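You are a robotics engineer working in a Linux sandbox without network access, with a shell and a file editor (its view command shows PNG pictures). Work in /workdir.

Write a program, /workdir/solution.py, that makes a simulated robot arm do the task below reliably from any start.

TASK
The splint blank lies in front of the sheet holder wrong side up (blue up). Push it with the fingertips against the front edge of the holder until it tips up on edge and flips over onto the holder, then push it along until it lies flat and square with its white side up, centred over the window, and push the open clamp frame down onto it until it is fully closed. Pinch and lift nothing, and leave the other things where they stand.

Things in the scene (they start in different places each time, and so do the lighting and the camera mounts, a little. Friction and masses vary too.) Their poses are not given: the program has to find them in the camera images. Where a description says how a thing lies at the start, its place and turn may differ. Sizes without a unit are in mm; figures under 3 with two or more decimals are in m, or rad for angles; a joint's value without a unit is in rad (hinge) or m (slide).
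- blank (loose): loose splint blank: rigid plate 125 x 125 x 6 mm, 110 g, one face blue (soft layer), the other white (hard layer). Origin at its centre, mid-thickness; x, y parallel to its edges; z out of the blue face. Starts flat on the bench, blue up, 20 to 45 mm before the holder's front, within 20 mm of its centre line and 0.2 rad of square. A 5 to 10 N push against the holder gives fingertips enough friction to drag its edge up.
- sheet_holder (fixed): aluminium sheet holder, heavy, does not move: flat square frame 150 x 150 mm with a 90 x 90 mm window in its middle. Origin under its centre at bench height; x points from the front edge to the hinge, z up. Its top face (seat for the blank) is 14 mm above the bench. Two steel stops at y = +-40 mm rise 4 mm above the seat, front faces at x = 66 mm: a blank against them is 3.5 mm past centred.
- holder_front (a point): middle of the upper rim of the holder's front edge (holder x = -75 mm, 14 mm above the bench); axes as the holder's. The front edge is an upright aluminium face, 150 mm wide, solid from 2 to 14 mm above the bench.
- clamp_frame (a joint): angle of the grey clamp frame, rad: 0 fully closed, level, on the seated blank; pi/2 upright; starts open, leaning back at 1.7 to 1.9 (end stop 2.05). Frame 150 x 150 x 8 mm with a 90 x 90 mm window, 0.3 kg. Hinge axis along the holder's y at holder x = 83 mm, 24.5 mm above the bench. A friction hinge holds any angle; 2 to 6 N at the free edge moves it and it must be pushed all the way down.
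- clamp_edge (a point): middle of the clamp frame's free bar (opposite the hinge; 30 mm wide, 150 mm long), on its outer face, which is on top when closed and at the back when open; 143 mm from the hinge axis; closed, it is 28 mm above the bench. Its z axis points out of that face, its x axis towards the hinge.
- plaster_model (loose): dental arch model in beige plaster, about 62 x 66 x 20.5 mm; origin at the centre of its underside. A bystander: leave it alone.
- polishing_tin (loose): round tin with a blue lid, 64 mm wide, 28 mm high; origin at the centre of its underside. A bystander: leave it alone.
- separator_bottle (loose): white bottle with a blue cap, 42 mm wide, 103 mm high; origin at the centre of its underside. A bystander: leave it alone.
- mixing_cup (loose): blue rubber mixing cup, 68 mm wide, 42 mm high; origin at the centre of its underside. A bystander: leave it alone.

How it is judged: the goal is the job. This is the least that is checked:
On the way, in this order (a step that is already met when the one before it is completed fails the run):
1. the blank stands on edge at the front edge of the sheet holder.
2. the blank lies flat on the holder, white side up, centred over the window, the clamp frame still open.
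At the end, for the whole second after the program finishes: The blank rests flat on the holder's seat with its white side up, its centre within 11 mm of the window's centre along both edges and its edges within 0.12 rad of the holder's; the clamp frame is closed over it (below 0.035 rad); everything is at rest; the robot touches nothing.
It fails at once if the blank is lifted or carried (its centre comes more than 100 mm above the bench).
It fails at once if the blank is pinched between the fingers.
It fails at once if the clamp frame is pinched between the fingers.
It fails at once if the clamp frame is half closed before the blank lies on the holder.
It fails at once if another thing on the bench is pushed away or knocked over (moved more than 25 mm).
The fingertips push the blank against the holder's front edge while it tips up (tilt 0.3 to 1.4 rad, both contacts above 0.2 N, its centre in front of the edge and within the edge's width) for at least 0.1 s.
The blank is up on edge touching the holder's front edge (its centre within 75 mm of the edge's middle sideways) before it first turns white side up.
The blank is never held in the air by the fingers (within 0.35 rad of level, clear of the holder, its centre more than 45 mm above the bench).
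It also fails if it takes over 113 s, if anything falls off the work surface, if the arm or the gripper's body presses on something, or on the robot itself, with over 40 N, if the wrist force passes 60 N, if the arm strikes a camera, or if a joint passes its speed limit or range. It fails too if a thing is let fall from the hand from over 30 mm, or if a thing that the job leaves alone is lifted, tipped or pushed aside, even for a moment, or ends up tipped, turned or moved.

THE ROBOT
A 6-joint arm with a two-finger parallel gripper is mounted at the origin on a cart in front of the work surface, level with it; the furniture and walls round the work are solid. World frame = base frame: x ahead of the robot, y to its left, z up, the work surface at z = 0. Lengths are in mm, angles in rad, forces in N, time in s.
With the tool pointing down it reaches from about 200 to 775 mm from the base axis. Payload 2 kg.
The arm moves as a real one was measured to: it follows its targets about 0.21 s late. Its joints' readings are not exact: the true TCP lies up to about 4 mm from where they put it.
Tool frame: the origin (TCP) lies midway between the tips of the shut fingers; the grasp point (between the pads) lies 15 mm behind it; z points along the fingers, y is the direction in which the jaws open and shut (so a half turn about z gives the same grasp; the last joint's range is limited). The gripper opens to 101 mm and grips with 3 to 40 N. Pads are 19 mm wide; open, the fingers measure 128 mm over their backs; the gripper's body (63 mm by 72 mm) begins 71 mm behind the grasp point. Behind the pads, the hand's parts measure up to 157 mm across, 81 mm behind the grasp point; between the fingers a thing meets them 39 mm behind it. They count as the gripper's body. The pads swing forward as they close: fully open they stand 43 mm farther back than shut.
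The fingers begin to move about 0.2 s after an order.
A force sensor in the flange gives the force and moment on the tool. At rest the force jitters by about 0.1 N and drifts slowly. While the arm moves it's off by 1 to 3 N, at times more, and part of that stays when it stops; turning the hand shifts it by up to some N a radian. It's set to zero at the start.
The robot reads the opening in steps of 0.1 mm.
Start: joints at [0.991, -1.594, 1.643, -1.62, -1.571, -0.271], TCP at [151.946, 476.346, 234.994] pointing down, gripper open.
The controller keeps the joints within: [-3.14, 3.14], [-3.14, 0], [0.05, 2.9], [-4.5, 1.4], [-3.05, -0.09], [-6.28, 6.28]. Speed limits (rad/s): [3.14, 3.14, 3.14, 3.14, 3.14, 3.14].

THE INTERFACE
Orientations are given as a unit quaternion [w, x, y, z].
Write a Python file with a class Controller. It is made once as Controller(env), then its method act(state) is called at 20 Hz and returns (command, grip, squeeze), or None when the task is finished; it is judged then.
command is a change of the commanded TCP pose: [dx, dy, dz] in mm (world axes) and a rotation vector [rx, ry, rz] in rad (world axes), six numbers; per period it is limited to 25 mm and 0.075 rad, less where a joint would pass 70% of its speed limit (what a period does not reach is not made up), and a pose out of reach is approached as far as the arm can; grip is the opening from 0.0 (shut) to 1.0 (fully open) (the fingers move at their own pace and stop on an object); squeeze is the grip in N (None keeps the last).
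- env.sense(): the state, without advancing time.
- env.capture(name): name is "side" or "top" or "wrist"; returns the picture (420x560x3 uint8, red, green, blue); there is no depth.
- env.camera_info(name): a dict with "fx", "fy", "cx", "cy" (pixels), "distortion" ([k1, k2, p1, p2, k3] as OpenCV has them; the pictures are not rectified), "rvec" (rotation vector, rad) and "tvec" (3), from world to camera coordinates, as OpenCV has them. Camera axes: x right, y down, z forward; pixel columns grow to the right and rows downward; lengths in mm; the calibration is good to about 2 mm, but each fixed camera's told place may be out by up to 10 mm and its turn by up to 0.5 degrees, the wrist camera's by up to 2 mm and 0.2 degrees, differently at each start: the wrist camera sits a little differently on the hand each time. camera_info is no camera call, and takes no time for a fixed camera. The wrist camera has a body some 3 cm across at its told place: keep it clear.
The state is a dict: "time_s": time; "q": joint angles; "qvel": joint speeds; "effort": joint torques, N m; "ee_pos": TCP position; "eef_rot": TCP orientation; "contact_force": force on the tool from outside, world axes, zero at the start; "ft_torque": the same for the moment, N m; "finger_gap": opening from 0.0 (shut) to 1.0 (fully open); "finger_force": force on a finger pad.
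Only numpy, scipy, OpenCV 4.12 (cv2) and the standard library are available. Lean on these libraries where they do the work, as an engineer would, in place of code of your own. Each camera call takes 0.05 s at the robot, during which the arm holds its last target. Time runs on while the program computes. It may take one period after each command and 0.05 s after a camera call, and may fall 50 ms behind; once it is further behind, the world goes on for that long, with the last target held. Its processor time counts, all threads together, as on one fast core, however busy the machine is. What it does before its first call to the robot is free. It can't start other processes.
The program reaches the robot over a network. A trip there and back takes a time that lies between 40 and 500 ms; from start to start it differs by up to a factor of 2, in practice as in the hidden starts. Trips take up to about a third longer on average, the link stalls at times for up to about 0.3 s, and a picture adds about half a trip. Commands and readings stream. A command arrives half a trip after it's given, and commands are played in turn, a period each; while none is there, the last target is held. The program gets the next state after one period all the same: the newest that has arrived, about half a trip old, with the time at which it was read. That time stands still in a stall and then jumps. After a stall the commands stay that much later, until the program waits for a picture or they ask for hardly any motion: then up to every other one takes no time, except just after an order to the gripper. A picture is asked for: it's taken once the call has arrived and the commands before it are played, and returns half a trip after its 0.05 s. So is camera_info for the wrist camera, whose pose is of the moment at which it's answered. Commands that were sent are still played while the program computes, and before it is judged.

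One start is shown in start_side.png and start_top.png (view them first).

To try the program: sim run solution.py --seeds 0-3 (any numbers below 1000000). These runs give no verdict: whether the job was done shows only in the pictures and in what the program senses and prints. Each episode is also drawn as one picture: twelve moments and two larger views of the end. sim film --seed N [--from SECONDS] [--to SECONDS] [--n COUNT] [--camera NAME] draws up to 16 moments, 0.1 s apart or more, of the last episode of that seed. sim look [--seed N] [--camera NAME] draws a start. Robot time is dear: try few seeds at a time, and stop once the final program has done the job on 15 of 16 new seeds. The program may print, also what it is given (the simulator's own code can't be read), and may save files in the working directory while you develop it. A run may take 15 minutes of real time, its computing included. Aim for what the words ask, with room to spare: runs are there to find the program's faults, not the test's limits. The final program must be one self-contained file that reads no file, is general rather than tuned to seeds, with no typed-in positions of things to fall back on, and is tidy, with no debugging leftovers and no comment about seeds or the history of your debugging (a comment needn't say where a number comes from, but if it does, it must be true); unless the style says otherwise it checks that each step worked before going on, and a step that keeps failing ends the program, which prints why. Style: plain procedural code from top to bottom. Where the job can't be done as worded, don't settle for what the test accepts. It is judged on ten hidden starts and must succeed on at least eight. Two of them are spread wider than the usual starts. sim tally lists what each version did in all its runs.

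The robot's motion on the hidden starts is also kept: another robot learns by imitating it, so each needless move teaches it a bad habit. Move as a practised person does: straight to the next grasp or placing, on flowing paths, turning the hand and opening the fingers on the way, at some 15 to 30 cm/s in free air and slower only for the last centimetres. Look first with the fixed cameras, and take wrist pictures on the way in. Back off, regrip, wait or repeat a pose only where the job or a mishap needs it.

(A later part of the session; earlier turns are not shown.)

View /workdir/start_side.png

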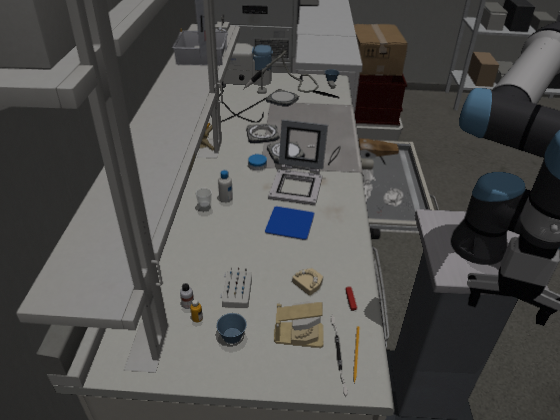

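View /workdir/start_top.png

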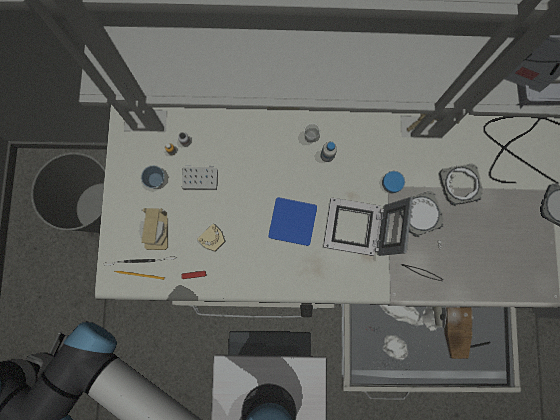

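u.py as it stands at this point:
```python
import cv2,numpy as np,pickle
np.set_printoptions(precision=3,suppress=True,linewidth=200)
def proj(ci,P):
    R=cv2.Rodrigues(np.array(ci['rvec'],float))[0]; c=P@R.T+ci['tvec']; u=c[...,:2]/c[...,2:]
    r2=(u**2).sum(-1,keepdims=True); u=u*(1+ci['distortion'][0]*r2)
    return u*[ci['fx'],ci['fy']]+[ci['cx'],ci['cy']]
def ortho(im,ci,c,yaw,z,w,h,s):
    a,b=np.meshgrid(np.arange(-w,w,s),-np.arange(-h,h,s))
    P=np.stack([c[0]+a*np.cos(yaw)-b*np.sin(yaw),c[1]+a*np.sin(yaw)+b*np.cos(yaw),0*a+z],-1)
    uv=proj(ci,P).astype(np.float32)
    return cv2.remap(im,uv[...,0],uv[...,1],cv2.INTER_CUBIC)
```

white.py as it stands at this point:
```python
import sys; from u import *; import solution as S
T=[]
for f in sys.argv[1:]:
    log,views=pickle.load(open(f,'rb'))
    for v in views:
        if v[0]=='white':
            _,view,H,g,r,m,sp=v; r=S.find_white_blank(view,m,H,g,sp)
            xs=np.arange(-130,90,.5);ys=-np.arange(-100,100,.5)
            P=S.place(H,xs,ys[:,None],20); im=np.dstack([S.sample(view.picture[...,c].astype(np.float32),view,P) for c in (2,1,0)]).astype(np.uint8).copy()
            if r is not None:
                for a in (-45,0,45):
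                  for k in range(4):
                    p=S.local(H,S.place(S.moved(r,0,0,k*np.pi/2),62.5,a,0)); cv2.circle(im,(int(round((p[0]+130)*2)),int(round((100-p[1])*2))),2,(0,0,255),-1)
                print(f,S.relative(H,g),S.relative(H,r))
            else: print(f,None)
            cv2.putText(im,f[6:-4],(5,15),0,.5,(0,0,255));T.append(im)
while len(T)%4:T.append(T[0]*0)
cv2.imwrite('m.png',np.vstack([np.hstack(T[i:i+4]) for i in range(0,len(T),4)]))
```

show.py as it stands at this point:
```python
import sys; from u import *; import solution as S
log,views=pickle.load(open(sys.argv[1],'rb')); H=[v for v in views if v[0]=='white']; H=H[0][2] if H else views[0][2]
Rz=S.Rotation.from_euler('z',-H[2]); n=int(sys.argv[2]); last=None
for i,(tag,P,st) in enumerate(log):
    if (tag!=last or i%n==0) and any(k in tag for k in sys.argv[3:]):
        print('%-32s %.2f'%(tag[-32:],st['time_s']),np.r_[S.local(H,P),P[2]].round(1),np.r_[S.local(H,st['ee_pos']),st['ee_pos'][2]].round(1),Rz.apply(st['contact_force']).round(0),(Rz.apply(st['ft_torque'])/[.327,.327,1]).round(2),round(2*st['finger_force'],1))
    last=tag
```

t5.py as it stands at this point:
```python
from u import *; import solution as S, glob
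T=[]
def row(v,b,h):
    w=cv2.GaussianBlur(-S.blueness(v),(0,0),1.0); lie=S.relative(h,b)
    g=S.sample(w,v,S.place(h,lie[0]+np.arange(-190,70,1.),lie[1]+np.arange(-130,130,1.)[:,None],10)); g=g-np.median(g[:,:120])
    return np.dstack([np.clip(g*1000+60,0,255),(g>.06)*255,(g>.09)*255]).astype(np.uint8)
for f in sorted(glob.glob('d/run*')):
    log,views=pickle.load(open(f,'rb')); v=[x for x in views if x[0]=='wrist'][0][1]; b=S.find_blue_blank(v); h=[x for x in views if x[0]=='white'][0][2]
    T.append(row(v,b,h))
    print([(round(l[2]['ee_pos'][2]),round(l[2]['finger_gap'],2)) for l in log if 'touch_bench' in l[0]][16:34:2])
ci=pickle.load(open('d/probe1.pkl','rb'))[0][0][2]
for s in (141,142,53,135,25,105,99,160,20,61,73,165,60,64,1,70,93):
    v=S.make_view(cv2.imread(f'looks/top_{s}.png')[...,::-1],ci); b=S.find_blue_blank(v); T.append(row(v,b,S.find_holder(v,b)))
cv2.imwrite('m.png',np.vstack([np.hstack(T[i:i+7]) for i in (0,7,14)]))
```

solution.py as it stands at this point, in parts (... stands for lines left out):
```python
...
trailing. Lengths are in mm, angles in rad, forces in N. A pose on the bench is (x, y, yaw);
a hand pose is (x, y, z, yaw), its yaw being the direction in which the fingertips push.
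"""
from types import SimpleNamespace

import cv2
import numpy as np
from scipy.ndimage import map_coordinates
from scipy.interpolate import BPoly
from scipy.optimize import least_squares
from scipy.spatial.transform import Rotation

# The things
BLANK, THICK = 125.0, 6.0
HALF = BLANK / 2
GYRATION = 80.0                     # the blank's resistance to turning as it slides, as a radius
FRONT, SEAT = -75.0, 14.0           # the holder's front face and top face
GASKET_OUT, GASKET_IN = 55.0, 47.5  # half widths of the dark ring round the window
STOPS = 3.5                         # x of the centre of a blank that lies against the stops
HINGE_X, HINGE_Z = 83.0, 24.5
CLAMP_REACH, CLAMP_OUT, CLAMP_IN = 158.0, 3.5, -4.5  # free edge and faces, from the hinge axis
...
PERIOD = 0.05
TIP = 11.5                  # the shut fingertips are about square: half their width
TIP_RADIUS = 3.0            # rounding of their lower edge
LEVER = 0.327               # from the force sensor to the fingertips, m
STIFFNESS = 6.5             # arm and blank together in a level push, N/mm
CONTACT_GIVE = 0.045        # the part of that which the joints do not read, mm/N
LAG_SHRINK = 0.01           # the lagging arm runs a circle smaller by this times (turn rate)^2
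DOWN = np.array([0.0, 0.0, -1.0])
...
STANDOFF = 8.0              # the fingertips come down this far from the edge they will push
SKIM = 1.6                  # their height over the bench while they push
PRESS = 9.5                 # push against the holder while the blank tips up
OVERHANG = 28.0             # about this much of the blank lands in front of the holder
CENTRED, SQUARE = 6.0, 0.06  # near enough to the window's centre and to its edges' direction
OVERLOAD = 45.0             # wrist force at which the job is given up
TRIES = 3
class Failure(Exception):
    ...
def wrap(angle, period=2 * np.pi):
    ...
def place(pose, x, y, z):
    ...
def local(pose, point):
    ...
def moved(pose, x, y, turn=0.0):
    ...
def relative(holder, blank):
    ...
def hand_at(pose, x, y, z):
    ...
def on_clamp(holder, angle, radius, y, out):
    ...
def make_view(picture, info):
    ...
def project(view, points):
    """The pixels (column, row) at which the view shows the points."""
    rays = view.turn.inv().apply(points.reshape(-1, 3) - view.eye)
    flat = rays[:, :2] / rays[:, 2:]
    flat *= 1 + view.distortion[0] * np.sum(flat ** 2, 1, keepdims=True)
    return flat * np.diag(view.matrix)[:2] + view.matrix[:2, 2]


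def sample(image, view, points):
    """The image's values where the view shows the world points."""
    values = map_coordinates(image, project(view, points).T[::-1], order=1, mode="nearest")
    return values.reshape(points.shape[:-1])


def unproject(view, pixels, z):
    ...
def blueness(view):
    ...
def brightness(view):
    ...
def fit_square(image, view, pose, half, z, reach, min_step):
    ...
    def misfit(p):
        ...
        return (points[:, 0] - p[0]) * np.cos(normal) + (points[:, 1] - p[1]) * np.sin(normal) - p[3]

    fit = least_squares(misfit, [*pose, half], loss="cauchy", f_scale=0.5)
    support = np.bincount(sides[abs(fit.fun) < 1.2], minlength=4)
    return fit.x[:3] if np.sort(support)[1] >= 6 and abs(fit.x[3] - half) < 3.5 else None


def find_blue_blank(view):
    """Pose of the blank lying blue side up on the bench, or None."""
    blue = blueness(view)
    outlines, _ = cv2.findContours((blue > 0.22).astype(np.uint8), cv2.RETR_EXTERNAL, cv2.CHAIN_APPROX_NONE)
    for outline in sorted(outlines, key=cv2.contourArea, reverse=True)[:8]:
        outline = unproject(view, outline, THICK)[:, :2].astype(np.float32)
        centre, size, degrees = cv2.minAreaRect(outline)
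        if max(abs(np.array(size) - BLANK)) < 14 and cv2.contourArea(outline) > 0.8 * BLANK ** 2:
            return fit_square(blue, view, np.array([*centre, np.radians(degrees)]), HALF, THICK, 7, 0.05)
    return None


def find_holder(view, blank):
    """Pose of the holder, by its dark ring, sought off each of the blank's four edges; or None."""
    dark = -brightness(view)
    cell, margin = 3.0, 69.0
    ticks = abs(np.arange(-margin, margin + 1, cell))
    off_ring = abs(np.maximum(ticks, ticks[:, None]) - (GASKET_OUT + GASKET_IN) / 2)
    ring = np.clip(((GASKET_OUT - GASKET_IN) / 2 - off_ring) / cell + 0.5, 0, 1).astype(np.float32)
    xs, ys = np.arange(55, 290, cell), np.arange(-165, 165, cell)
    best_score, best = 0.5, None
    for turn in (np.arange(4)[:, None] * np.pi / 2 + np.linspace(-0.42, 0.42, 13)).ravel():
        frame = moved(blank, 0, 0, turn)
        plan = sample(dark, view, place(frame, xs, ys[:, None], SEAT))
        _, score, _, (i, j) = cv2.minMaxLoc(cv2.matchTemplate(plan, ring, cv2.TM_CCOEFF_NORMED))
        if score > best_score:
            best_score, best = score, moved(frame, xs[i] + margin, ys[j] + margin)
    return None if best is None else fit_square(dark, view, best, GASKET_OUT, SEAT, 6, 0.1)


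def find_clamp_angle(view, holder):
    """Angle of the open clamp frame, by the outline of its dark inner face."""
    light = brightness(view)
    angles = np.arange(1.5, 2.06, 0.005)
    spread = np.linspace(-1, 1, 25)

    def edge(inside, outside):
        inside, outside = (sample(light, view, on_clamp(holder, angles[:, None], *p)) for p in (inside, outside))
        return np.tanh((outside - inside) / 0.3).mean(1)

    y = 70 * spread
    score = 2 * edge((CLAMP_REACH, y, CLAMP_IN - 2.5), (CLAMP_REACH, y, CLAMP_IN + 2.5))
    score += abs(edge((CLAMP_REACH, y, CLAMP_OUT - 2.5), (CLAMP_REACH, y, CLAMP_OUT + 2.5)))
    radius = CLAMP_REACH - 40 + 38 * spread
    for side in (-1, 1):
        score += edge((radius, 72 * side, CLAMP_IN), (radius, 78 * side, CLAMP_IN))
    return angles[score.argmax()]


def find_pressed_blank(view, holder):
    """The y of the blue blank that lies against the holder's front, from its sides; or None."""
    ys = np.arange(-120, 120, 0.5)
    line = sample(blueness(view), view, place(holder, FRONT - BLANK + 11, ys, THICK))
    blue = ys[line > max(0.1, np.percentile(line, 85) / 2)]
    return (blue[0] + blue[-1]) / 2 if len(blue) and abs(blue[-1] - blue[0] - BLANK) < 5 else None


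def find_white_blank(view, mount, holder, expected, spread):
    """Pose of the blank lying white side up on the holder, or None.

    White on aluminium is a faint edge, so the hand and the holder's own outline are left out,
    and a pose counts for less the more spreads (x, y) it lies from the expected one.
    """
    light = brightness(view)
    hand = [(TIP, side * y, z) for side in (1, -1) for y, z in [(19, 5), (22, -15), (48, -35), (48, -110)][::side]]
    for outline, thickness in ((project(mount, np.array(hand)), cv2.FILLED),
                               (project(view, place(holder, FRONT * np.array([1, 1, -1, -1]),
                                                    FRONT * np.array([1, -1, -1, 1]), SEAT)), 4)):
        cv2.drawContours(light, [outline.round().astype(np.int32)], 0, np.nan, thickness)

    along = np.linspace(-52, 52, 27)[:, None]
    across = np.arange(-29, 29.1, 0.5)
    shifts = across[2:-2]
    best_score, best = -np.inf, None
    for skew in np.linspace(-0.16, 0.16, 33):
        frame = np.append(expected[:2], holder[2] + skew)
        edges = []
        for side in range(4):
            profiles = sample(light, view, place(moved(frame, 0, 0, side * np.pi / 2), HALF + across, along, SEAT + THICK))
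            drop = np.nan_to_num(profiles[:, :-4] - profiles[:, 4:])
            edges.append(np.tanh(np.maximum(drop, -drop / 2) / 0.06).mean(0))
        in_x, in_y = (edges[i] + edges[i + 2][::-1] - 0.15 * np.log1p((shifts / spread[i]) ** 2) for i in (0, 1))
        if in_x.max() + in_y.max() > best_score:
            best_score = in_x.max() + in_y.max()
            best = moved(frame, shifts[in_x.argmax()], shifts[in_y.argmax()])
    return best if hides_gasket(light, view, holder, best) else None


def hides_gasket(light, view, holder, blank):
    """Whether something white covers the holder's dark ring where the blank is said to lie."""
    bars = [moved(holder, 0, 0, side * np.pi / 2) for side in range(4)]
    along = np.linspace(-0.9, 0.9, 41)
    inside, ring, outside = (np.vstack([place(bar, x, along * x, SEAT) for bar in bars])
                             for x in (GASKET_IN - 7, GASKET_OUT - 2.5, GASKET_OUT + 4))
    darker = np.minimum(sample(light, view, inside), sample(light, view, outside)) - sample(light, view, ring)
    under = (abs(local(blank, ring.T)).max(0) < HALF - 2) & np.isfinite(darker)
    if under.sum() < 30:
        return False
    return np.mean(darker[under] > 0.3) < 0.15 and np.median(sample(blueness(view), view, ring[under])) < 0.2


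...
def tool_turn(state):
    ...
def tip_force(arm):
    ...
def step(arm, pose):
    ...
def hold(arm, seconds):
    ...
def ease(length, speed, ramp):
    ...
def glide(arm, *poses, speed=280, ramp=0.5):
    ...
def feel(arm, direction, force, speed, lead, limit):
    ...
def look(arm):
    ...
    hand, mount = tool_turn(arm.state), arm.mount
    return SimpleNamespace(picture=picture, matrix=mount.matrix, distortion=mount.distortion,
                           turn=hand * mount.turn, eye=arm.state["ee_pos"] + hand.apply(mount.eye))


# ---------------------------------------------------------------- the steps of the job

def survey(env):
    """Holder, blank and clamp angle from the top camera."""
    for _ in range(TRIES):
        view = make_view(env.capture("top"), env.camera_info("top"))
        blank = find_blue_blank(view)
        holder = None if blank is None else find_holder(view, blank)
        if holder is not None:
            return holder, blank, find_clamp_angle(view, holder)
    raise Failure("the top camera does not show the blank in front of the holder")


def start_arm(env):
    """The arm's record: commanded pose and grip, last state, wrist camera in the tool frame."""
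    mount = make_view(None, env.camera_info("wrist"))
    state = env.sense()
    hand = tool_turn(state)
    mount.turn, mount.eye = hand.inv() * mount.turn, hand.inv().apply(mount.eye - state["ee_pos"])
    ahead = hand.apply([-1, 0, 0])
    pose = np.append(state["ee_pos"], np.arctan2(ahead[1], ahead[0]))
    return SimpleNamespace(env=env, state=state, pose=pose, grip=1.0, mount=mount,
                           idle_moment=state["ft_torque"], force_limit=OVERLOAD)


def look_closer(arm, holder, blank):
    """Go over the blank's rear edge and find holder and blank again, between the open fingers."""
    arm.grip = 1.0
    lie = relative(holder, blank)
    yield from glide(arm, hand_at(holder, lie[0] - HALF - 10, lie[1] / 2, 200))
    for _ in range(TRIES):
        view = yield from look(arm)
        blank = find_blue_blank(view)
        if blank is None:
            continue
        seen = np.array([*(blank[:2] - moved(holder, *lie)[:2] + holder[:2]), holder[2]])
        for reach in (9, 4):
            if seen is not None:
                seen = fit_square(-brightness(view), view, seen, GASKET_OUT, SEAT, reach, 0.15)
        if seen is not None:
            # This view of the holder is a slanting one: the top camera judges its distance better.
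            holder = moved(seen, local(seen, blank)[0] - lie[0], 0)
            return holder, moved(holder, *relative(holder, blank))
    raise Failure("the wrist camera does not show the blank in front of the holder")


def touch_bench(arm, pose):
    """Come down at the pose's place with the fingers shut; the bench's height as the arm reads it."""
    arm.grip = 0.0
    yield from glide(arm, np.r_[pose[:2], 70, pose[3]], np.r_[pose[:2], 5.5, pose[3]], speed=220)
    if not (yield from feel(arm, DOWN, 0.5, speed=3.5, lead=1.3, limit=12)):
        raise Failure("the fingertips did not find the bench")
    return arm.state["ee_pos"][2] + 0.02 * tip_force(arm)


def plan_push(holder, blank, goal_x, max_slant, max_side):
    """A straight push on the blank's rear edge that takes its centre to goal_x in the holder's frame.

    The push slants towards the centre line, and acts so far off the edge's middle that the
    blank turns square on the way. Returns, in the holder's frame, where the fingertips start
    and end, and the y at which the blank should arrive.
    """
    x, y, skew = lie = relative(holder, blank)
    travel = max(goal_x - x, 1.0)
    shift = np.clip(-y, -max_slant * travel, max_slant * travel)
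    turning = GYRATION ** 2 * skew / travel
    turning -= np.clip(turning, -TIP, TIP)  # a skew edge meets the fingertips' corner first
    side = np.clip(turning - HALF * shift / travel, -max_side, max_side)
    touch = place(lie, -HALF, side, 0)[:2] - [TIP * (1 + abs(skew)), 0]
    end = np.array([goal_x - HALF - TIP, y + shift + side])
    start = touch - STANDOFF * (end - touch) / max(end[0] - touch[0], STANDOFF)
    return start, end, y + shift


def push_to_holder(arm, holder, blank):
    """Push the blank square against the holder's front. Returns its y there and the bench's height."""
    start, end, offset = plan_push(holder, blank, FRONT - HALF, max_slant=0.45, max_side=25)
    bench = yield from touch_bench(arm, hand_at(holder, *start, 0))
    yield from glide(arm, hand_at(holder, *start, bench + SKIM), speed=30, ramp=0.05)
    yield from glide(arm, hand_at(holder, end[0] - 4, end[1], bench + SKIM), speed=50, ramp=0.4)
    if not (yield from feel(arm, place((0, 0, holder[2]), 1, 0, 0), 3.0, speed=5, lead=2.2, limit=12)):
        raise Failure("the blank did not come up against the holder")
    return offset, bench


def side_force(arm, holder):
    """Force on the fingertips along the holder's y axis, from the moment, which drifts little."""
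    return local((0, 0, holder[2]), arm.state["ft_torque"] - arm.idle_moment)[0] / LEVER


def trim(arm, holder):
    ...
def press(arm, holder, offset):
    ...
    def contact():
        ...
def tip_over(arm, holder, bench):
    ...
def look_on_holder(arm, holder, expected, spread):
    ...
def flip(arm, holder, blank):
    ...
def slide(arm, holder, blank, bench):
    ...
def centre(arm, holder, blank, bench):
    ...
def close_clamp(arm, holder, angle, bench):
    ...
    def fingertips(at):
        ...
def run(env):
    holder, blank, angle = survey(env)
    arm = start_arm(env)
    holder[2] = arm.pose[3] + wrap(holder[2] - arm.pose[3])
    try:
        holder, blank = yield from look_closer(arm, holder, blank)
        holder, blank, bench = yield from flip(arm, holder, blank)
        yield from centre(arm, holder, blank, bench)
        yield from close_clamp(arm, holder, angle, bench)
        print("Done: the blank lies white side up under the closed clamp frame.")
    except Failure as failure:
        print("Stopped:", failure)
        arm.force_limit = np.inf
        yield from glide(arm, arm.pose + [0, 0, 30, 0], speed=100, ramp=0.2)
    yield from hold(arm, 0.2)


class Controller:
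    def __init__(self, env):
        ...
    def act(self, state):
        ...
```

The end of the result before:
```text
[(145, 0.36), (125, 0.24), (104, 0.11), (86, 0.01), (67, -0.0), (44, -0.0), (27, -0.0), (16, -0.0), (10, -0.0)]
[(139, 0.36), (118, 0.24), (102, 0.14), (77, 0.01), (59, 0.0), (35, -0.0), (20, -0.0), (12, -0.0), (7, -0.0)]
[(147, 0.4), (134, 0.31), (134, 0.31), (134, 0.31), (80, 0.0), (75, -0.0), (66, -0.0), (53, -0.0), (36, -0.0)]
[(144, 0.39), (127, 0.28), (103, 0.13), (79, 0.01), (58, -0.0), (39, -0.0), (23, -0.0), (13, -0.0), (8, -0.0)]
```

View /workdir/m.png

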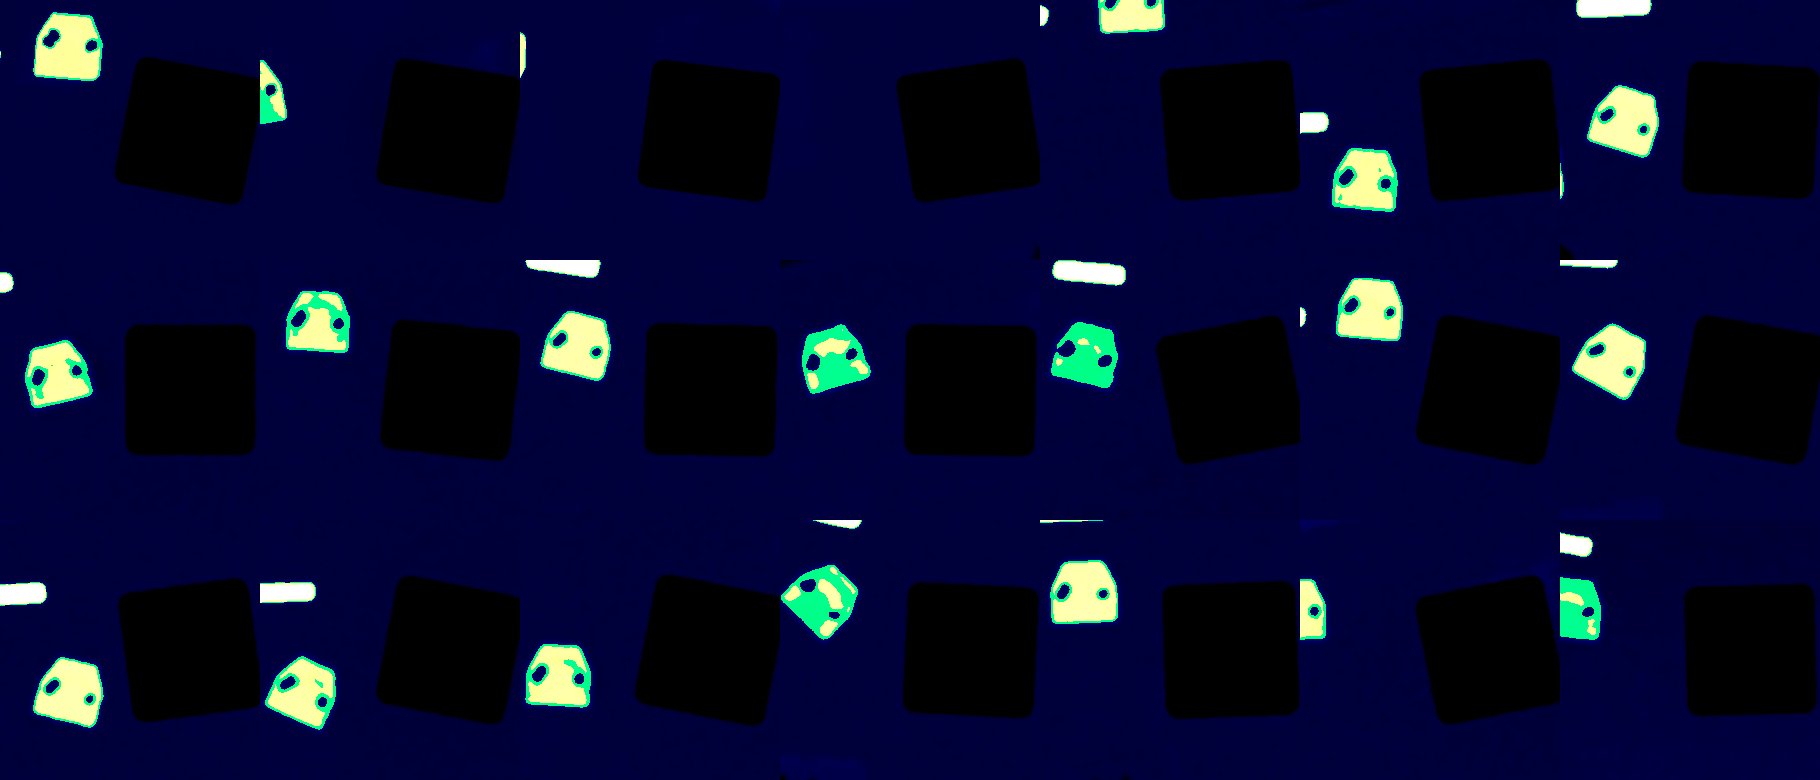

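```bash
cd /workdir; python3 - <<'E'
s=open('solution.py').read()
def cut(a,b,new):
    global s
    i=s.index(a); j=s.index(b,i) if b else len(s); s=s[:i]+new+s[j:]
def rep(a,b):
    global s
    assert a in s,a; s=s.replace(a,b)
cut("def find_blue_blank","def find_holder",'''def find_blue_blank(view):
    """Pose of the blank lying blue side up on the bench, or None."""
    blue = blueness(view)
    for level in np.median(blue) + np.array([0.24, 0.15, 0.08]):  # glare can wash the blue out
        outlines, _ = cv2.findContours((blue > level).astype(np.uint8), cv2.RETR_EXTERNAL, cv2.CHAIN_APPROX_NONE)
        for outline in sorted(outlines, key=cv2.contourArea, reverse=True)[:8]:
            outline = unproject(view, outline, THICK)[:, :2].astype(np.float32)
            middle, size, degrees = cv2.minAreaRect(outline)
            if max(abs(np.array(size) - BLANK)) < 14 and cv2.contourArea(outline) > 0.8 * BLANK ** 2:
                pose = fit_square(blue, view, np.array([*middle, np.radians(degrees)]), HALF, THICK, 7, 0.04)
                if pose is not None:
                    return pose
    return None


''')
rep("def find_pressed_blank",'''def is_crowded(view, spot):
    """Whether the beige plaster model stands where the fingertips would come down at the spot."""
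    blue = cv2.GaussianBlur(blueness(view), (0, 0), 1)
    bench = np.median(sample(blue, view, place(spot, np.arange(-70, 10, 4), np.arange(-100, 100, 4)[:, None], 0)))
    room = np.linspace(-TIP - 5, TIP + 5, 33)
    return np.count_nonzero(sample(blue, view, place(spot, room, room[:, None], 8)) < bench - 0.05) > 4


def find_pressed_blank''')
cut("def survey","def start_arm",'''def survey(env):
    """Holder, blank and clamp angle from a fixed camera."""
    for name in ("top", "top", "side"):
        view = make_view(env.capture(name), env.camera_info(name))
        blank = find_blue_blank(view)
        holder = None if blank is None else find_holder(view, blank)
        if holder is not None:
            return holder, blank, find_clamp_angle(view, holder)
    raise Failure("the fixed cameras do not show the blank in front of the holder")


''')
cut("def look_closer","def plan_push",'''def look_closer(arm, holder, blank):
    """Go over the blank's rear edge with the fingers open. Returns the view and the blank in it."""
    arm.grip = 1.0
    x, y = local(holder, blank)
    for back, z in ((10, 200), (45, 230)):
        yield from glide(arm, hand_at(holder, x - HALF - back, y / 2, z))
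        view = yield from look(arm)
        blank = find_blue_blank(view)
        if blank is not None:
            return view, blank
    raise Failure("the wrist camera does not show the blank lying on the bench")


def refine_holder(view, holder, old_blank, blank):
    """The holder's pose from the wrist view, given how the fixed camera saw it and the blank."""
    distance = local(holder, old_blank)[0]
    holder = holder + np.append(blank[:2] - old_blank[:2], 0)
    for reach in (9, 4):
        seen = fit_square(-brightness(view), view, holder, GASKET_OUT, SEAT, reach, 0.15)
        holder = holder if seen is None else seen
    # The wrist camera sees the holder at a slant, so the fixed camera judges its distance better.
    return moved(holder, local(holder, blank)[0] - distance, 0)


def touch_down(arm, pose):
    """Shut the fingers and come down on the surface at the pose; its height as the arm reads it."""
    arm.grip = 0.0
    yield from glide(arm, pose + [0, 0, 70, 0], pose + [0, 0, 5.5, 0], speed=220)
    if not (yield from feel(arm, DOWN, 0.5, speed=3.5, lead=1.3, limit=12)):
        raise Failure("the fingertips found nothing under them")
    return arm.state["ee_pos"][2] + 0.02 * tip_force(arm)


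def draw_forward(arm, holder, blank):
    """Make room behind the blank: slide it ahead under the fingertips. Returns where it should lie."""
    x, y, skew = relative(holder, blank)
    ahead = np.clip(FRONT - HALF - x - 8, 4, 14)
    top = yield from touch_down(arm, hand_at(holder, x, y, THICK))
    yield from step(arm, hand_at(holder, x, y, top - 0.6))
    yield from glide(arm, hand_at(holder, x + ahead, y, top - 0.6), speed=35, ramp=0.3)
    yield from hold(arm, 0.2)
    return moved(holder, x + ahead, y, skew)


''')
cut("def push_to_holder","def side_force",'''def push_to_holder(arm, holder, start, end):
    """Feel for the bench and push the blank up against the holder. Returns the bench's height."""
    bench = yield from touch_down(arm, hand_at(holder, *start, 0))
    yield from glide(arm, hand_at(holder, *start, bench + SKIM), speed=30, ramp=0.05)
    yield from glide(arm, hand_at(holder, end[0] - 4, end[1], bench + SKIM), speed=50, ramp=0.4)
    if not (yield from feel(arm, place((0, 0, holder[2]), 1, 0, 0), 3.0, speed=5, lead=2.2, limit=13)):
        raise Failure("the blank did not come up against the holder")
    return bench


''')
cut("def flip(","def slide",'''def flip(arm, view, holder, blank):
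    """Flip the blank onto the holder. Returns holder, blank and the bench's height."""
    for _ in range(TRIES):
        start, end, offset = plan_push(holder, blank, FRONT - HALF, max_slant=0.45, max_side=25)
        if is_crowded(view, moved(holder, *start)):
            trouble = "the plaster model leaves no room behind the blank"
            blank = yield from draw_forward(arm, holder, blank)
        else:
            bench = yield from push_to_holder(arm, holder, start, end)
            holder, offset = yield from press(arm, holder, offset)
            yield from tip_over(arm, holder, bench)
            blank = yield from look_on_holder(arm, holder, moved(holder, FRONT - OVERHANG + HALF, offset), (12, 2))
            if blank is not None:
                return holder, blank, bench
            trouble = "the blank did not land on the holder"
            blank = moved(holder, FRONT - HALF, offset)
        print("Looking again:", trouble)
        view, blank = yield from look_closer(arm, holder, blank)
    raise Failure(trouble)


''')
rep('''        holder, blank = yield from look_closer(arm, holder, blank)
        holder, blank, bench = yield from flip(arm, holder, blank)''','''        view, near_blank = yield from look_closer(arm, holder, blank)
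        holder = refine_holder(view, holder, blank, near_blank)
        holder, blank, bench = yield from flip(arm, view, holder, near_blank)''')
open('solution.py','w').write(s)
E
cat > t6.py <<'E'
from u import *; import solution as S, glob
sh=pickle.load(open('d/probe1.pkl','rb'))[0]; cr=[]
for s in range(240):
    v=S.make_view(cv2.imread(f'looks/top_{s}.png')[...,::-1],sh[0][2]); b=S.find_blue_blank(v); h=None if b is None else S.find_holder(v,b)
    if h is None: print(s,'FAIL'); continue
    if S.is_crowded(v,S.moved(h,*S.plan_push(h,b,-137.5,.45,25)[0])): cr.append(s)
    if s<30:
        w=S.make_view(cv2.imread(f'looks/side_{s}.png')[...,::-1],sh[1][2]); b2=S.find_blue_blank(w); h2=None if b2 is None else S.find_holder(w,b2)
        print(s,'side FAIL' if h2 is None else (S.relative(h2,b2)-S.relative(h,b),round(S.find_clamp_angle(w,h2)-S.find_clamp_angle(v,h),2)))
print(cr)
E
python3 t6.py; sed -i "s/touch_bench/touch_down/" t5.py; cat solution.py devtail.py > dev.py; sim run dev.py --seeds 53; sim run dev.py --seeds 79
```

```text
0 (array([-1.32 ,  1.357, -0.003]), np.float64(-0.02))
1 (array([-2.449,  0.435,  0.003]), np.float64(-0.04))
2 (array([-6.696, -0.098,  0.006]), np.float64(-0.23))
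3 (array([-12.909,   0.262,  -0.009]), np.float64(-0.23))
4 (array([ 4.39 , -0.929,  0.006]), np.float64(-0.07))
5 (array([-14.978,  -3.673,   0.019]), np.float64(-0.17))
6 (array([-13.617,  -1.847,   0.011]), np.float64(-0.24))
7 (array([-3.356, -2.177,  0.01 ]), np.float64(0.0))
8 (array([-6.923,  0.632, -0.01 ]), np.float64(0.03))
9 (array([-13.361,  -5.051,   0.025]), np.float64(0.04))
10 (array([-2.921, -1.656,  0.016]), np.float64(-0.0))
11 (array([-4.035,  0.097,  0.   ]), np.float64(-0.24))
12 (array([-8.415, -0.445, -0.007]), np.float64(-0.0))
13 (array([-5.284,  0.66 , -0.003]), np.float64(-0.26))
14 (array([ 0.148, -1.718,  0.011]), np.float64(-0.26))
15 (array([-4.2  ,  1.197, -0.007]), np.float64(-0.0))
16 (array([-12.891,  -1.666,  -0.006]), np.float64(0.05))
17 (array([-12.754,   1.626,  -0.013]), np.float64(-0.23))
18 (array([-11.615,  -0.71 ,   0.001]), np.float64(0.08))
19 (array([-3.262, -1.304,  0.011]), np.float64(0.02))
20 (array([-12.231,   2.489,  -0.022]), np.float64(-0.28))
21 (array([-2.028,  0.711, -0.005]), np.float64(-0.05))
22 (array([-5.2  , -1.864,  0.009]), np.float64(0.02))
23 (array([-1.798, -1.031, -0.001]), np.float64(-0.26))
24 (array([-3.524,  3.011, -0.014]), np.float64(-0.33))
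25 (array([-15.306,  -0.813,  -0.018]), np.float64(-0.2))
26 (array([-9.487, -3.261,  0.015]), np.float64(-0.2))
27 (array([-12.343,  -0.943,   0.001]), np.float64(0.08))
28 (array([-5.867, -2.743,  0.005]), np.float64(0.07))
29 (array([-7.918, -1.48 , -0.003]), np.float64(0.04))
[53, 142]
seed 53: ran (37.61 s, 0.33 s of it while the program computed)
  peaks (forces smoothed over 0.04 s; joint_speed as a share of its limit): {'wrist_N': 14.57, 'joint_speed': 0.31}
  printed:
    plan [-178.69     6.3      0.077] [-262.158   11.751] [-211.5     10.006] 0.0
    Looking again: the plaster model leaves no room behind the blank
    plan [-166.8      4.728    0.073] [-250.551   14.764] [-211.5    14.64] 0.0
    pressed y 0.0
    bench 1.92 holder shift [ 0.186 -0.   ] clamp 1.90
    white: expected [-40.5  -0.    0. ] seen [-42.5  -0.    0. ]
    plan [-42.5  -0.    0. ] [-124.5   -0. ] [-73.5  -0. ] 0.0
    white: expected [0.5 0.  0. ] seen [0. 7. 0.]
    plan [-7.  0.  0.] [-88.5   0. ] [-73.5   0. ] 0.0
    white: expected [ 0.  -0.5  0. ] seen [-1.   6.5  0. ]
    plan [-6.5 -1.   0. ] [-87.5   -10.929] [-73.5    -8.929] 0.0
    white: expected [ 0.  -0.5  0. ] seen [-1.   6.5  0. ]
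    Stopped: the blank stays off centre by -1 and 7 mm and 0.00 rad
    d/run_549_72.pkl
seed 53 drawn, picture: /workdir/pics/film_9_53.png
1 run
seed 79: ran (25.12 s, 0.29 s of it while the program computed)
  peaks (forces smoothed over 0.04 s; joint_speed as a share of its limit): {'wrist_N': 17.56, 'joint_speed': 0.28}
  printed:
    plan [-159.727   15.702    0.175] [-247.148   29.036] [-211.5   30.7] 5.7
    pressed y 4.75
    bench 1.87 holder shift [-2.561  0.   ] clamp 1.81
    white: expected [-40.5    4.75   0.  ] seen [-39.505   4.24   -0.01 ]
    plan [-39.505   4.24   -0.01 ] [-121.551   12.461] [-73.5     6.624] 0.0
    white: expected [ 0.5 -0.   0. ] seen [ 2.    -0.015 -0.01 ]
    Done: the blank lies white side up under the closed clamp frame.
    d/run_545_218.pkl
seed 79 drawn, picture: /workdir/pics/film_10_79.png
1 run
```

```bash
cd /workdir; python3 white.py d/run_549_72.pkl d/run_545_218.pkl; python3 - <<'E'
import cv2
im=cv2.imread('/workdir/m.png'); cv2.imwrite('/workdir/m.png',cv2.convertScaleAbs(im,alpha=2.5,beta=-230))
E
python3 show.py d/run_549_72.pkl 4 draw | tail -14
```

View /workdir/m.png

```text
d/run_549_72.pkl [-40.5  -0.    0. ] [-42.5  -0.    0. ]
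d/run_549_72.pkl [0.5 0.  0. ] [0. 7. 0.]
d/run_549_72.pkl [ 0.  -0.5  0. ] [-1.   6.5  0. ]
d/run_549_72.pkl [ 0.  -0.5  0. ] [-1.   6.5  0. ]
d/run_545_218.pkl [-40.5    4.75   0.  ] [-39.505   4.24   -0.01 ]
d/run_545_218.pkl [ 0.5 -0.   0. ] [ 2.    -0.015 -0.01 ]
lip/draw_forward/touch_down/feel 5.08 [-178.9    6.3   10.2] [-179.1    6.2   13.4] [ 0. -1. -0.] [-0.05 -0.03  0.04] 0.0
lip/draw_forward/touch_down/feel 5.27 [-178.9    6.3   10.2] [-178.9    6.3   11.2] [ 1. -2.  0.] [-0.02  0.01  0.04] 0.0
lip/draw_forward/touch_down/feel 5.47 [-178.9    6.3    9.5] [-178.9    6.3   10.4] [ 1. -1.  1.] [-0.04  0.03  0.04] 0.0
lip/draw_forward/touch_down/feel 5.66 [-178.9    6.3    8.8] [-178.9    6.3   10. ] [ 1. -1.  1.] [-0.07  0.04  0.04] 0.0
lip/draw_forward/touch_down/feel 5.86 [-178.9    6.3    8.2] [-178.9    6.3    9.4] [ 1. -1.  1.] [-0.07  0.01  0.01] 0.0
lip/draw_forward/touch_down/feel 6.07 [-178.9    6.3    7.6] [-178.9    6.3    8.8] [ 0. -1.  0.] [-0.07 -0.    0.02] 0.0
lip/draw_forward/touch_down/feel 6.26 [-178.9    6.3    7.1] [-178.9    6.3    8.2] [ 1. -0.  0.] [-0.04 -0.    0.03] 0.0
flip/draw_forward                6.47 [-178.9    6.3    7.2] [-178.9    6.4    7.7] [ 0. -2.  6.] [-1.79  0.33  0.02] 5.9
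flip/draw_forward/glide          6.52 [-178.8    6.3    7.2] [-178.8    6.5    7.7] [ 0. -3.  8.] [-2.19  0.35  0.03] 7.4
flip/draw_forward/glide          6.66 [-176.2    6.3    7.2] [-178.8    6.7    7.6] [-0. -5. 13.] [-3.61  0.63  0.03] 12.8
flip/draw_forward/glide          6.87 [-169.3    6.3    7.2] [-178.6    6.8    7.7] [-1. -2.  8.] [-0.68  2.2   0.04] 7.3
flip/draw_forward/glide          7.07 [-165.     6.3    7.2] [-174.9    6.8    7.7] [-1. -0.  6.] [0.02 1.91 0.03] 6.2
flip/draw_forward/hold           7.16 [-164.9    6.3    7.2] [-172.1    6.8    7.7] [-1. -1.  6.] [0.04 1.89 0.02] 6.2
flip/draw_forward/hold           7.27 [-164.9    6.3    7.2] [-168.9    6.8    7.7] [-1. -1.  6.] [0.08 1.78 0.04] 6.2
```

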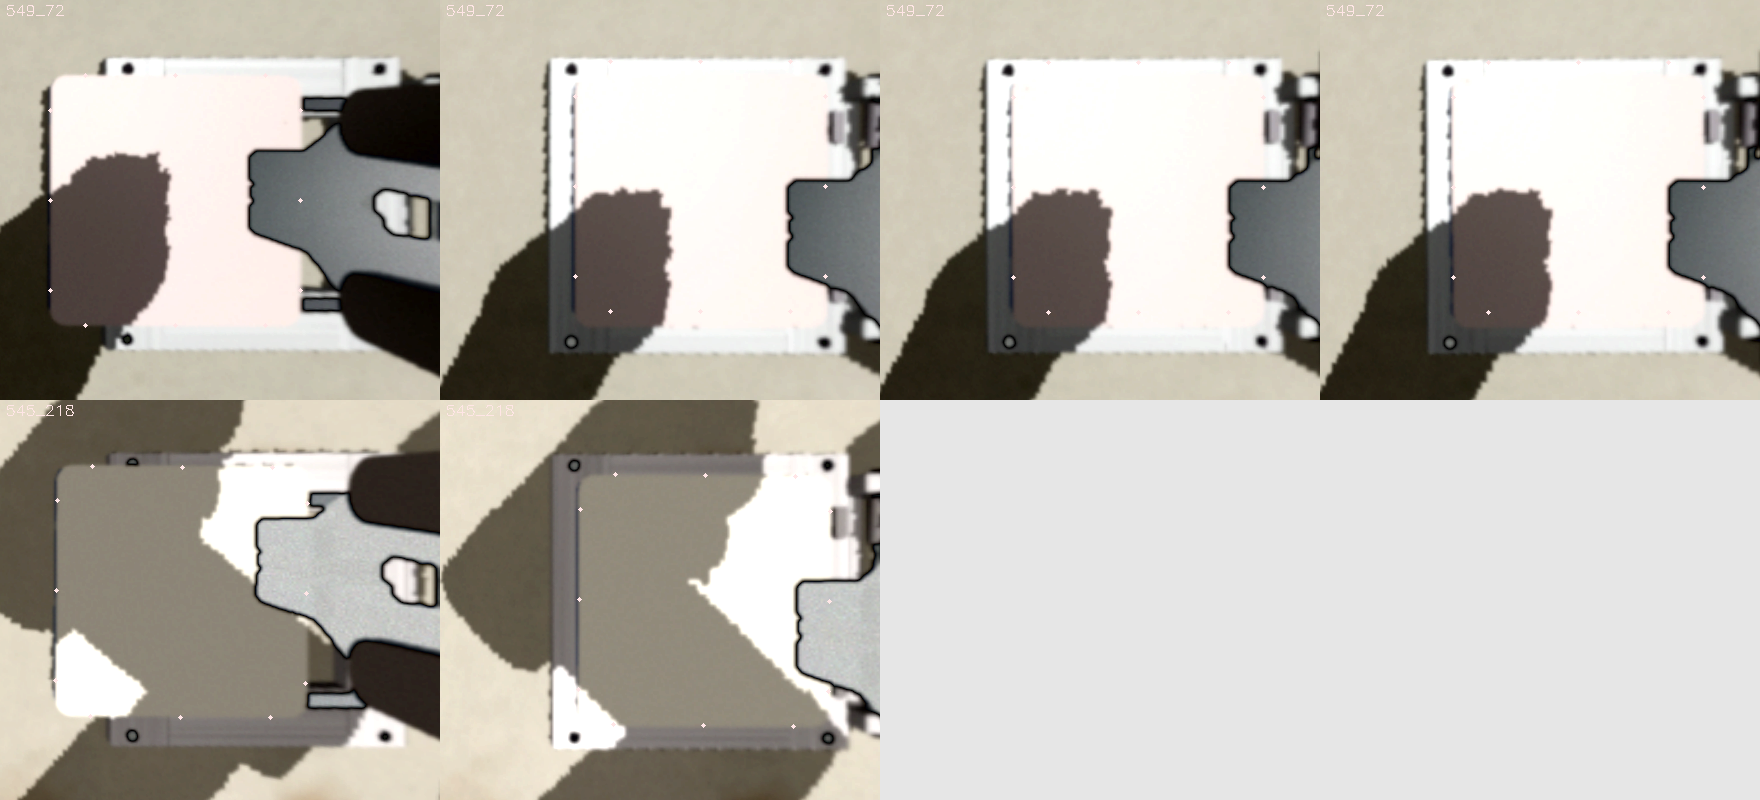

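```bash
cd /workdir; python3 - <<'E'
s=open('solution.py').read()
def cut(a,b,new):
    global s
    i=s.index(a); j=s.index(b,i) if b else len(s); s=s[:i]+new+s[j:]
def rep(a,b):
    global s
    assert a in s,a; s=s.replace(a,b)
rep('''from a fixed camera."""
    for name in ("top", "top", "side"):
        view = make_view(env.capture(name), env.camera_info(name))''','''from the top camera."""
    for _ in range(TRIES):
        view = make_view(env.capture("top"), env.camera_info("top"))''')
rep("the fixed cameras do not show","the top camera does not show")
rep("how the fixed camera saw","how the top camera saw");rep("so the fixed camera judges","so the top camera judges")
cut("def find_white_blank","def hides_gasket",'''def find_white_blank(view, mount, holder, expected, spread):
    """Pose of the blank lying white side up on the holder, or None.

    White on aluminium is a faint edge, a little brighter and warmer inside. So the hand and the
    holder's own outline are left out, and a pose counts for less the more spreads (x, y) it
    lies from the expected one.
    """
    light, warmth = brightness(view), -blueness(view)
    hand = project(mount, np.c_[np.full(len(SHUT_HAND), TIP), SHUT_HAND])
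    rim = project(view, place(holder, FRONT * np.array([1, 1, -1, -1]), FRONT * np.array([1, -1, -1, 1]), SEAT))
    for outline, thickness in ((hand, cv2.FILLED), (rim, 9)):
        cv2.drawContours(light, [outline.round().astype(np.int32)], 0, np.nan, thickness)

    along = np.linspace(-52, 52, 21)[:, None]
    across = np.arange(-29, 29.1, 0.5)
    shifts = across[2:-2]

    def edge(frame):
        points = place(frame, HALF + across, along, SEAT + THICK)
        light_drop, warmth_drop = (p[:, :-4] - p[:, 4:] for p in (sample(i, view, points) for i in (light, warmth)))
        evidence = np.tanh(np.maximum(light_drop, -light_drop / 2) / 0.06) + np.tanh(warmth_drop / 0.015)
        return np.nan_to_num(evidence).mean(0)

    best_score, best = -np.inf, None
    for skew in np.linspace(-0.165, 0.165, 23):
        frame = np.append(expected[:2], holder[2] + skew)
        edges = [edge(moved(frame, 0, 0, side * np.pi / 2)) for side in range(4)]
        in_x, in_y = (edges[i] + edges[i + 2][::-1] - 0.15 * np.log1p((shifts / spread[i]) ** 2) for i in (0, 1))
        if in_x.max() + in_y.max() > best_score:
            best_score = in_x.max() + in_y.max()
            best = moved(frame, shifts[in_x.argmax()], shifts[in_y.argmax()])
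    return best if hides_gasket(light, view, holder, best) else None


''')
rep("DOWN = ","# outline (y, z in the tool frame) that covers the shut hand in the wrist view\nSHUT_HAND = np.array([(19, 5), (22, -15), (48, -35), (48, -110), (-48, -110), (-48, -35), (-22, -15), (-19, 5)])\nDOWN = ")
open('solution.py','w').write(s)
E
cat > t7.py <<'E'
from u import *; import solution as S, glob, time
for f in sorted(glob.glob('d/run*')):
    log,views=pickle.load(open(f,'rb'))
    w=[v for v in views if v[0]=='wrist'][0]; h=S.tool_turn(w[2]); v=w[1]
    m=S.SimpleNamespace(matrix=v.matrix,distortion=v.distortion,turn=h.inv()*v.turn,eye=h.inv().apply(v.eye-w[2]['ee_pos']))
    for k,x in enumerate([x for x in views if x[0]=='white']):
        out=[]
        for dx,dy in ((0,0),(8,5),(-8,-5),(0,9),(0,-9)):
            t=time.time();r=S.find_white_blank(x[1],m,x[2],S.moved(x[3],dx,dy),(12,2) if k==0 else (4,3));out.append(None if r is None else S.relative(x[2],r).round(2).tolist())
        print(f[6:-4],k,round(time.time()-t,2),*out)
E
python3 t7.py
```

```text
472_183 0 0.16 [-40.0, -1.0, 0.0] [-40.0, -1.0, 0.0] [-40.0, -1.5, 0.0] [-40.0, -1.0, 0.0] [-40.0, -1.0, 0.0]
472_183 1 0.15 [1.5, -0.5, 0.0] [1.5, -0.0, 0.0] [1.5, -0.5, 0.0] [1.5, -0.0, 0.0] [1.5, -0.5, 0.0]
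478_245 0 0.16 [-39.03, 2.77, -0.01] [-39.0, 9.89, -0.01] [-38.96, 2.15, -0.01] [-38.99, 14.27, -0.01] [-39.5, -2.26, 0.0]
478_245 1 0.17 [0.51, 0.49, -0.01] [0.49, 4.11, -0.01] [0.51, -4.13, -0.01] [0.5, 8.99, -0.01] [0.5, -9.01, -0.01]
478_245 2 0.17 [0.01, 0.51, -0.01] [-0.01, 4.14, -0.01] [-0.49, -4.6, -0.01] [0.02, 10.01, -0.01] [-0.49, -8.48, -0.01]
545_218 0 0.16 [-39.0, 4.73, -0.01] [-39.07, 4.85, -0.01] [-38.93, 4.61, -0.01] [-39.14, 4.73, -0.01] [-38.87, 4.73, -0.01]
545_218 1 0.16 [1.5, -0.5, 0.0] [1.5, -0.0, 0.0] [1.5, -0.5, 0.0] [1.5, -0.0, 0.0] [1.5, -0.5, 0.0]
549_210 0 0.1 [-39.5, 2.75, 0.0] [-39.07, 3.38, -0.01] [-39.5, 2.75, 0.0] [-39.5, 2.75, 0.0] [-39.5, 2.75, 0.0]
549_210 1 0.1 [1.5, -0.0, 0.0] [2.0, -0.0, 0.0] [1.5, -0.5, 0.0] [1.5, -0.0, 0.0] [2.0, -0.0, 0.0]
549_72 0 0.1 [-42.5, -0.5, 0.0] [-42.5, 0.0, 0.0] [-42.5, -0.0, 0.0] [-42.5, -0.0, 0.0] [-42.5, -0.5, 0.0]
549_72 1 0.1 [-0.5, -0.5, 0.0] [0.0, -0.5, 0.0] [-0.5, -0.5, 0.0] [0.0, -0.5, 0.0] [0.0, -0.5, 0.0]
549_72 2 0.11 [-1.5, -0.5, 0.0] [-1.5, -0.5, 0.0] [-1.5, -0.5, 0.0] [-1.5, -0.5, 0.0] [-1.5, -0.5, 0.0]
549_72 3 0.1 [-1.0, -0.51, 0.02] [-1.5, -0.5, 0.0] [-1.08, -0.4, 0.02] [-1.36, -0.52, 0.02] [-1.13, -0.52, 0.02]
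626_176 0 0.14 [-42.0, 3.75, 0.0] [-42.0, 3.25, 0.0] [-42.0, 3.25, 0.0] [-42.0, 12.75, 0.0] [-42.0, -5.75, 0.0]
626_176 1 0.19 [1.0, -0.5, 0.0] [1.0, -0.5, 0.0] [1.0, -1.0, 0.0] [1.0, -0.5, 0.0] [1.0, -0.5, 0.0]
```

```bash
cd /workdir; python3 - <<'E'
s=open('solution.py').read()
def rep(a,b):
    global s
    assert a in s,a; s=s.replace(a,b)
rep("from scipy.ndimage import map_coordinates\n","")
rep('''    values = map_coordinates(image, project(view, points).T[::-1], order=1, mode="nearest")
    return values.reshape(points.shape[:-1])''','''    pixels = project(view, points).astype(np.float32)[None]
    values = cv2.remap(image, pixels, None, cv2.INTER_LINEAR, borderMode=cv2.BORDER_REPLICATE)
    return values.reshape(points.shape[:-1] + image.shape[2:])''')
rep("    rays = view.turn.inv().apply(points.reshape(-1, 3) - view.eye)\n","    rays = (points.reshape(-1, 3) - view.eye) @ view.turn.as_matrix()\n")
rep("    light, warmth = brightness(view), -blueness(view)\n","    light = brightness(view)\n")
rep("    along = np.linspace(-52, 52, 21)[:, None]\n","    cues = np.dstack([light, -blueness(view)])\n    along = np.linspace(-52, 52, 21)[:, None]\n")
rep('''        points = place(frame, HALF + across, along, SEAT + THICK)
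        light_drop, warmth_drop = (p[:, :-4] - p[:, 4:] for p in (sample(i, view, points) for i in (light, warmth)))
        evidence = np.tanh(np.maximum(light_drop, -light_drop / 2) / 0.06) + np.tanh(warmth_drop / 0.015)
        return np.nan_to_num(evidence).mean(0)''','''        profiles = sample(cues, view, place(frame, HALF + across, along, SEAT + THICK))
        brighter, warmer = np.moveaxis(profiles[:, :-4] - profiles[:, 4:], 2, 0)
        evidence = np.tanh(np.maximum(brighter, -brighter / 2) / 0.06) + np.tanh(warmer / 0.015)
        return np.nan_to_num(evidence).mean(0)''')
open('solution.py','w').write(s)
E
python3 t7.py | cut -c1-70
cat > stress.py <<'E'

_survey, _start = survey, start_arm
_run = run
def run(env):
    holder, blank, angle = _survey(env); arm = _start(env); home = arm.pose.copy()
    holder[2] = arm.pose[3] + wrap(holder[2] - arm.pose[3])
    view, nb = yield from look_closer(arm, holder, blank); holder = refine_holder(view, holder, blank, nb)
    x, y, k = relative(holder, nb)
    top = yield from touch_down(arm, hand_at(holder, x, y, THICK))
    yield from step(arm, hand_at(holder, x, y, top - 0.9))
    yield from glide(arm, hand_at(holder, WIDE[0], WIDE[1], top - 0.9) + [0, 0, 0, WIDE[2] - k], speed=40)
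    yield from hold(arm, 0.5)
    yield from glide(arm, arm.pose + [0, 0, 200, 0], home); yield from hold(arm, 0.8)
    LOG.clear(); VIEWS.clear()
    yield from _run(env)
_tip = tip_over; N = [0]
def tip_over(arm, holder, bench):
    N[0] += 1
    if FUMBLE and N[0] == 1:
        p = arm.pose.copy(); e = np.append(place((0, 0, holder[2]), 1, 0, 0), 0)
        yield from glide(arm, p + [0, 0, 14, 0], speed=40); yield from glide(arm, p + [0, 0, 60, 0] - 20 * e, hand_at(holder, -44, 0, bench + 118))
    else:
        yield from _tip(arm, holder, bench)
E
(cat solution.py devtail.py stress.py; echo "WIDE=(-160,32,0.31);FUMBLE=False") > devA.py; (cat solution.py devtail.py stress.py; echo "WIDE=(-162,-30,0.31);FUMBLE=True") > devB.py; sim run devA.py --seeds 22; sim run devB.py --seeds 16
```

```text
472_183 0 0.12 [-40.0, -1.0, 0.0] [-40.0, -1.0, 0.0] [-40.0, -1.5, 0.0
472_183 1 0.12 [1.5, -0.5, 0.0] [1.5, -0.0, 0.0] [1.5, -0.5, 0.0] [1.5
478_245 0 0.12 [-39.03, 2.77, -0.01] [-39.0, 9.89, -0.01] [-38.96, 2.1
478_245 1 0.09 [0.51, 0.49, -0.01] [0.49, 4.11, -0.01] [0.51, -4.13, -
478_245 2 0.08 [0.01, 0.51, -0.01] [-0.01, 4.14, -0.01] [-0.49, -4.6, 
545_218 0 0.07 [-39.0, 4.73, -0.01] [-39.07, 4.85, -0.01] [-38.93, 4.6
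545_218 1 0.07 [1.5, -0.5, 0.0] [1.5, -0.0, 0.0] [1.5, -0.5, 0.0] [2.0
549_210 0 0.07 [-39.5, 2.75, 0.0] [-39.07, 3.38, -0.01] [-39.5, 2.75, 
549_210 1 0.07 [1.5, -0.0, 0.0] [2.0, -0.0, 0.0] [1.5, -0.5, 0.0] [1.5
549_72 0 0.07 [-42.5, -0.5, 0.0] [-42.5, 0.0, 0.0] [-42.5, -0.0, 0.0] 
549_72 1 0.07 [-0.5, -0.5, 0.0] [0.0, -0.5, 0.0] [-0.5, -0.5, 0.0] [0.
549_72 2 0.07 [-1.5, -0.5, 0.0] [-1.5, -0.5, 0.0] [-1.5, -0.5, 0.0] [-
549_72 3 0.07 [-1.0, -0.51, 0.02] [-1.5, -0.5, 0.0] [-1.08, -0.4, 0.02
626_176 0 0.08 [-42.0, 3.75, 0.0] [-42.0, 3.25, 0.0] [-42.0, 3.25, 0.0
626_176 1 0.07 [1.0, -0.5, 0.0] [1.0, -0.5, 0.0] [1.0, -1.0, 0.0] [1.0
seed 22: ran (39.73 s, 0.44 s of it while the program computed)
  peaks (forces smoothed over 0.04 s; joint_speed as a share of its limit): {'wrist_N': 17.13, 'joint_speed': 0.28}
  printed:
    plan [-159.639   32.118    0.306] [-249.786   34.481] [-211.5     47.156] 22.2
    pressed y 20.75
    bench 2.04 holder shift [-0.757  0.   ] clamp 1.72
    white: expected [-40.5   20.75   0.  ] seen [-37.941  18.826   0.03 ]
    plan [-37.941  18.826   0.03 ] [-121.176   50.961] [-73.5    30.608] 0.0
    white: expected [ 0.5 -0.   0. ] seen [0. 0. 0.]
    Done: the blank lies white side up under the closed clamp frame.
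    d/run_549_210.pkl
seed 22 drawn, picture: /workdir/pics/film_11_22.png
1 run
seed 16: ran (41.78 s, 0.56 s of it while the program computed)
  peaks (forces smoothed over 0.04 s; joint_speed as a share of its limit): {'wrist_N': 38.26, 'joint_speed': 0.28}
  printed:
    plan [-162.422  -29.324    0.196] [-247.59   -37.641] [-211.5     -7.293] -18.1
    pressed y -19.0
    white: expected [-40.5 -19.    0. ] seen None
    white: expected [-40.5 -19.    0. ] seen None
    Looking again: the blank did not land on the holder
    plan [-135.668  -18.563   -0.003] [-208.06   -43.629] [-211.5    -43.113] -18.1
    Stopped: the blank did not come up against the holder
    d/run_526_221.pkl
seed 16 drawn, picture: /workdir/pics/film_12_16.png
1 run
```

```bash
cd /workdir; python3 - <<'E'
s=open('solution.py').read()
def rep(a,b):
    global s
    assert a in s,a; s=s.replace(a,b)
rep('''    travel = max(goal_x - x, 1.0)
    shift = np.clip(-y, -max_slant * travel, max_slant * travel)
''','''    most = max_slant * max(goal_x - x, 0)
    shift = np.clip(-y, -most, most)
    travel = max(goal_x - x, STANDOFF)
''')
rep("    start = touch - STANDOFF * (end - touch) / max(end[0] - touch[0], STANDOFF)\n","    start = touch - STANDOFF * np.array([1, (end[1] - touch[1]) / max(end[0] - touch[0], STANDOFF)])\n")
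rep('''    if not (yield from feel(arm, DOWN, 0.5, speed=3.5, lead=1.3, limit=12)):
        raise Failure("the fingertips found nothing under them")
    return arm.state["ee_pos"][2] + 0.02 * tip_force(arm)''','''    felt = yield from feel(arm, DOWN, 0.5, speed=3.5, lead=1.3, limit=12)
    height = arm.state["ee_pos"][2] + 0.02 * tip_force(arm)
    if not felt or height > pose[2] + 6:
        raise Failure("the fingertips did not come down where they should")
    return height''')
open('solution.py','w').write(s)
E
(cat solution.py devtail.py stress.py; cat <<'E'
FUMBLE=True; run=_run
_pl=plan_push
def plan_push(h,b,g,max_slant,max_side): return _pl(h,b,g,0.05,max_side)
E
) > devB.py; sim run devB.py --seeds 11
```

```text
seed 11: ran (42.72 s, 0.31 s of it while the program computed)
  peaks (forces smoothed over 0.04 s; joint_speed as a share of its limit): {'wrist_N': 14.92, 'joint_speed': 0.3}
  printed:
    plan [-177.748   16.595   -0.148] [-262.087   19.112] [-211.5      5.643] 14.6
    pressed y 13.5
    white: expected [-40.5  13.5   0. ] seen None
    white: expected [-40.5  13.5   0. ] seen None
    Looking again: the blank did not land on the holder
    plan [-136.748   14.01    -0.001] [-218.756   14.101] [-211.5    14.01] 14.0
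    pressed y 13.25
    bench 2.66 holder shift [-0.034 -0.   ] clamp 1.88
    white: expected [-40.5   13.25   0.  ] seen [-39.038  10.728  -0.015]
    plan [-39.038  10.728  -0.015] [-121.156   15.378] [-73.5    11.876] 8.8
    white: expected [0.5   8.751 0.   ] seen [2.    9.251 0.   ]
    plan [-9.251  2.     0.   ] [-91.251   5.525] [-73.5     4.637] 1.5
    white: expected [ 1.512 -0.5    0.   ] seen [0.012 1.5   0.   ]
    Done: the blank lies white side up under the closed clamp frame.
    d/run_605_212.pkl
seed 11 drawn, picture: /workdir/pics/film_13_11.png
1 run
```

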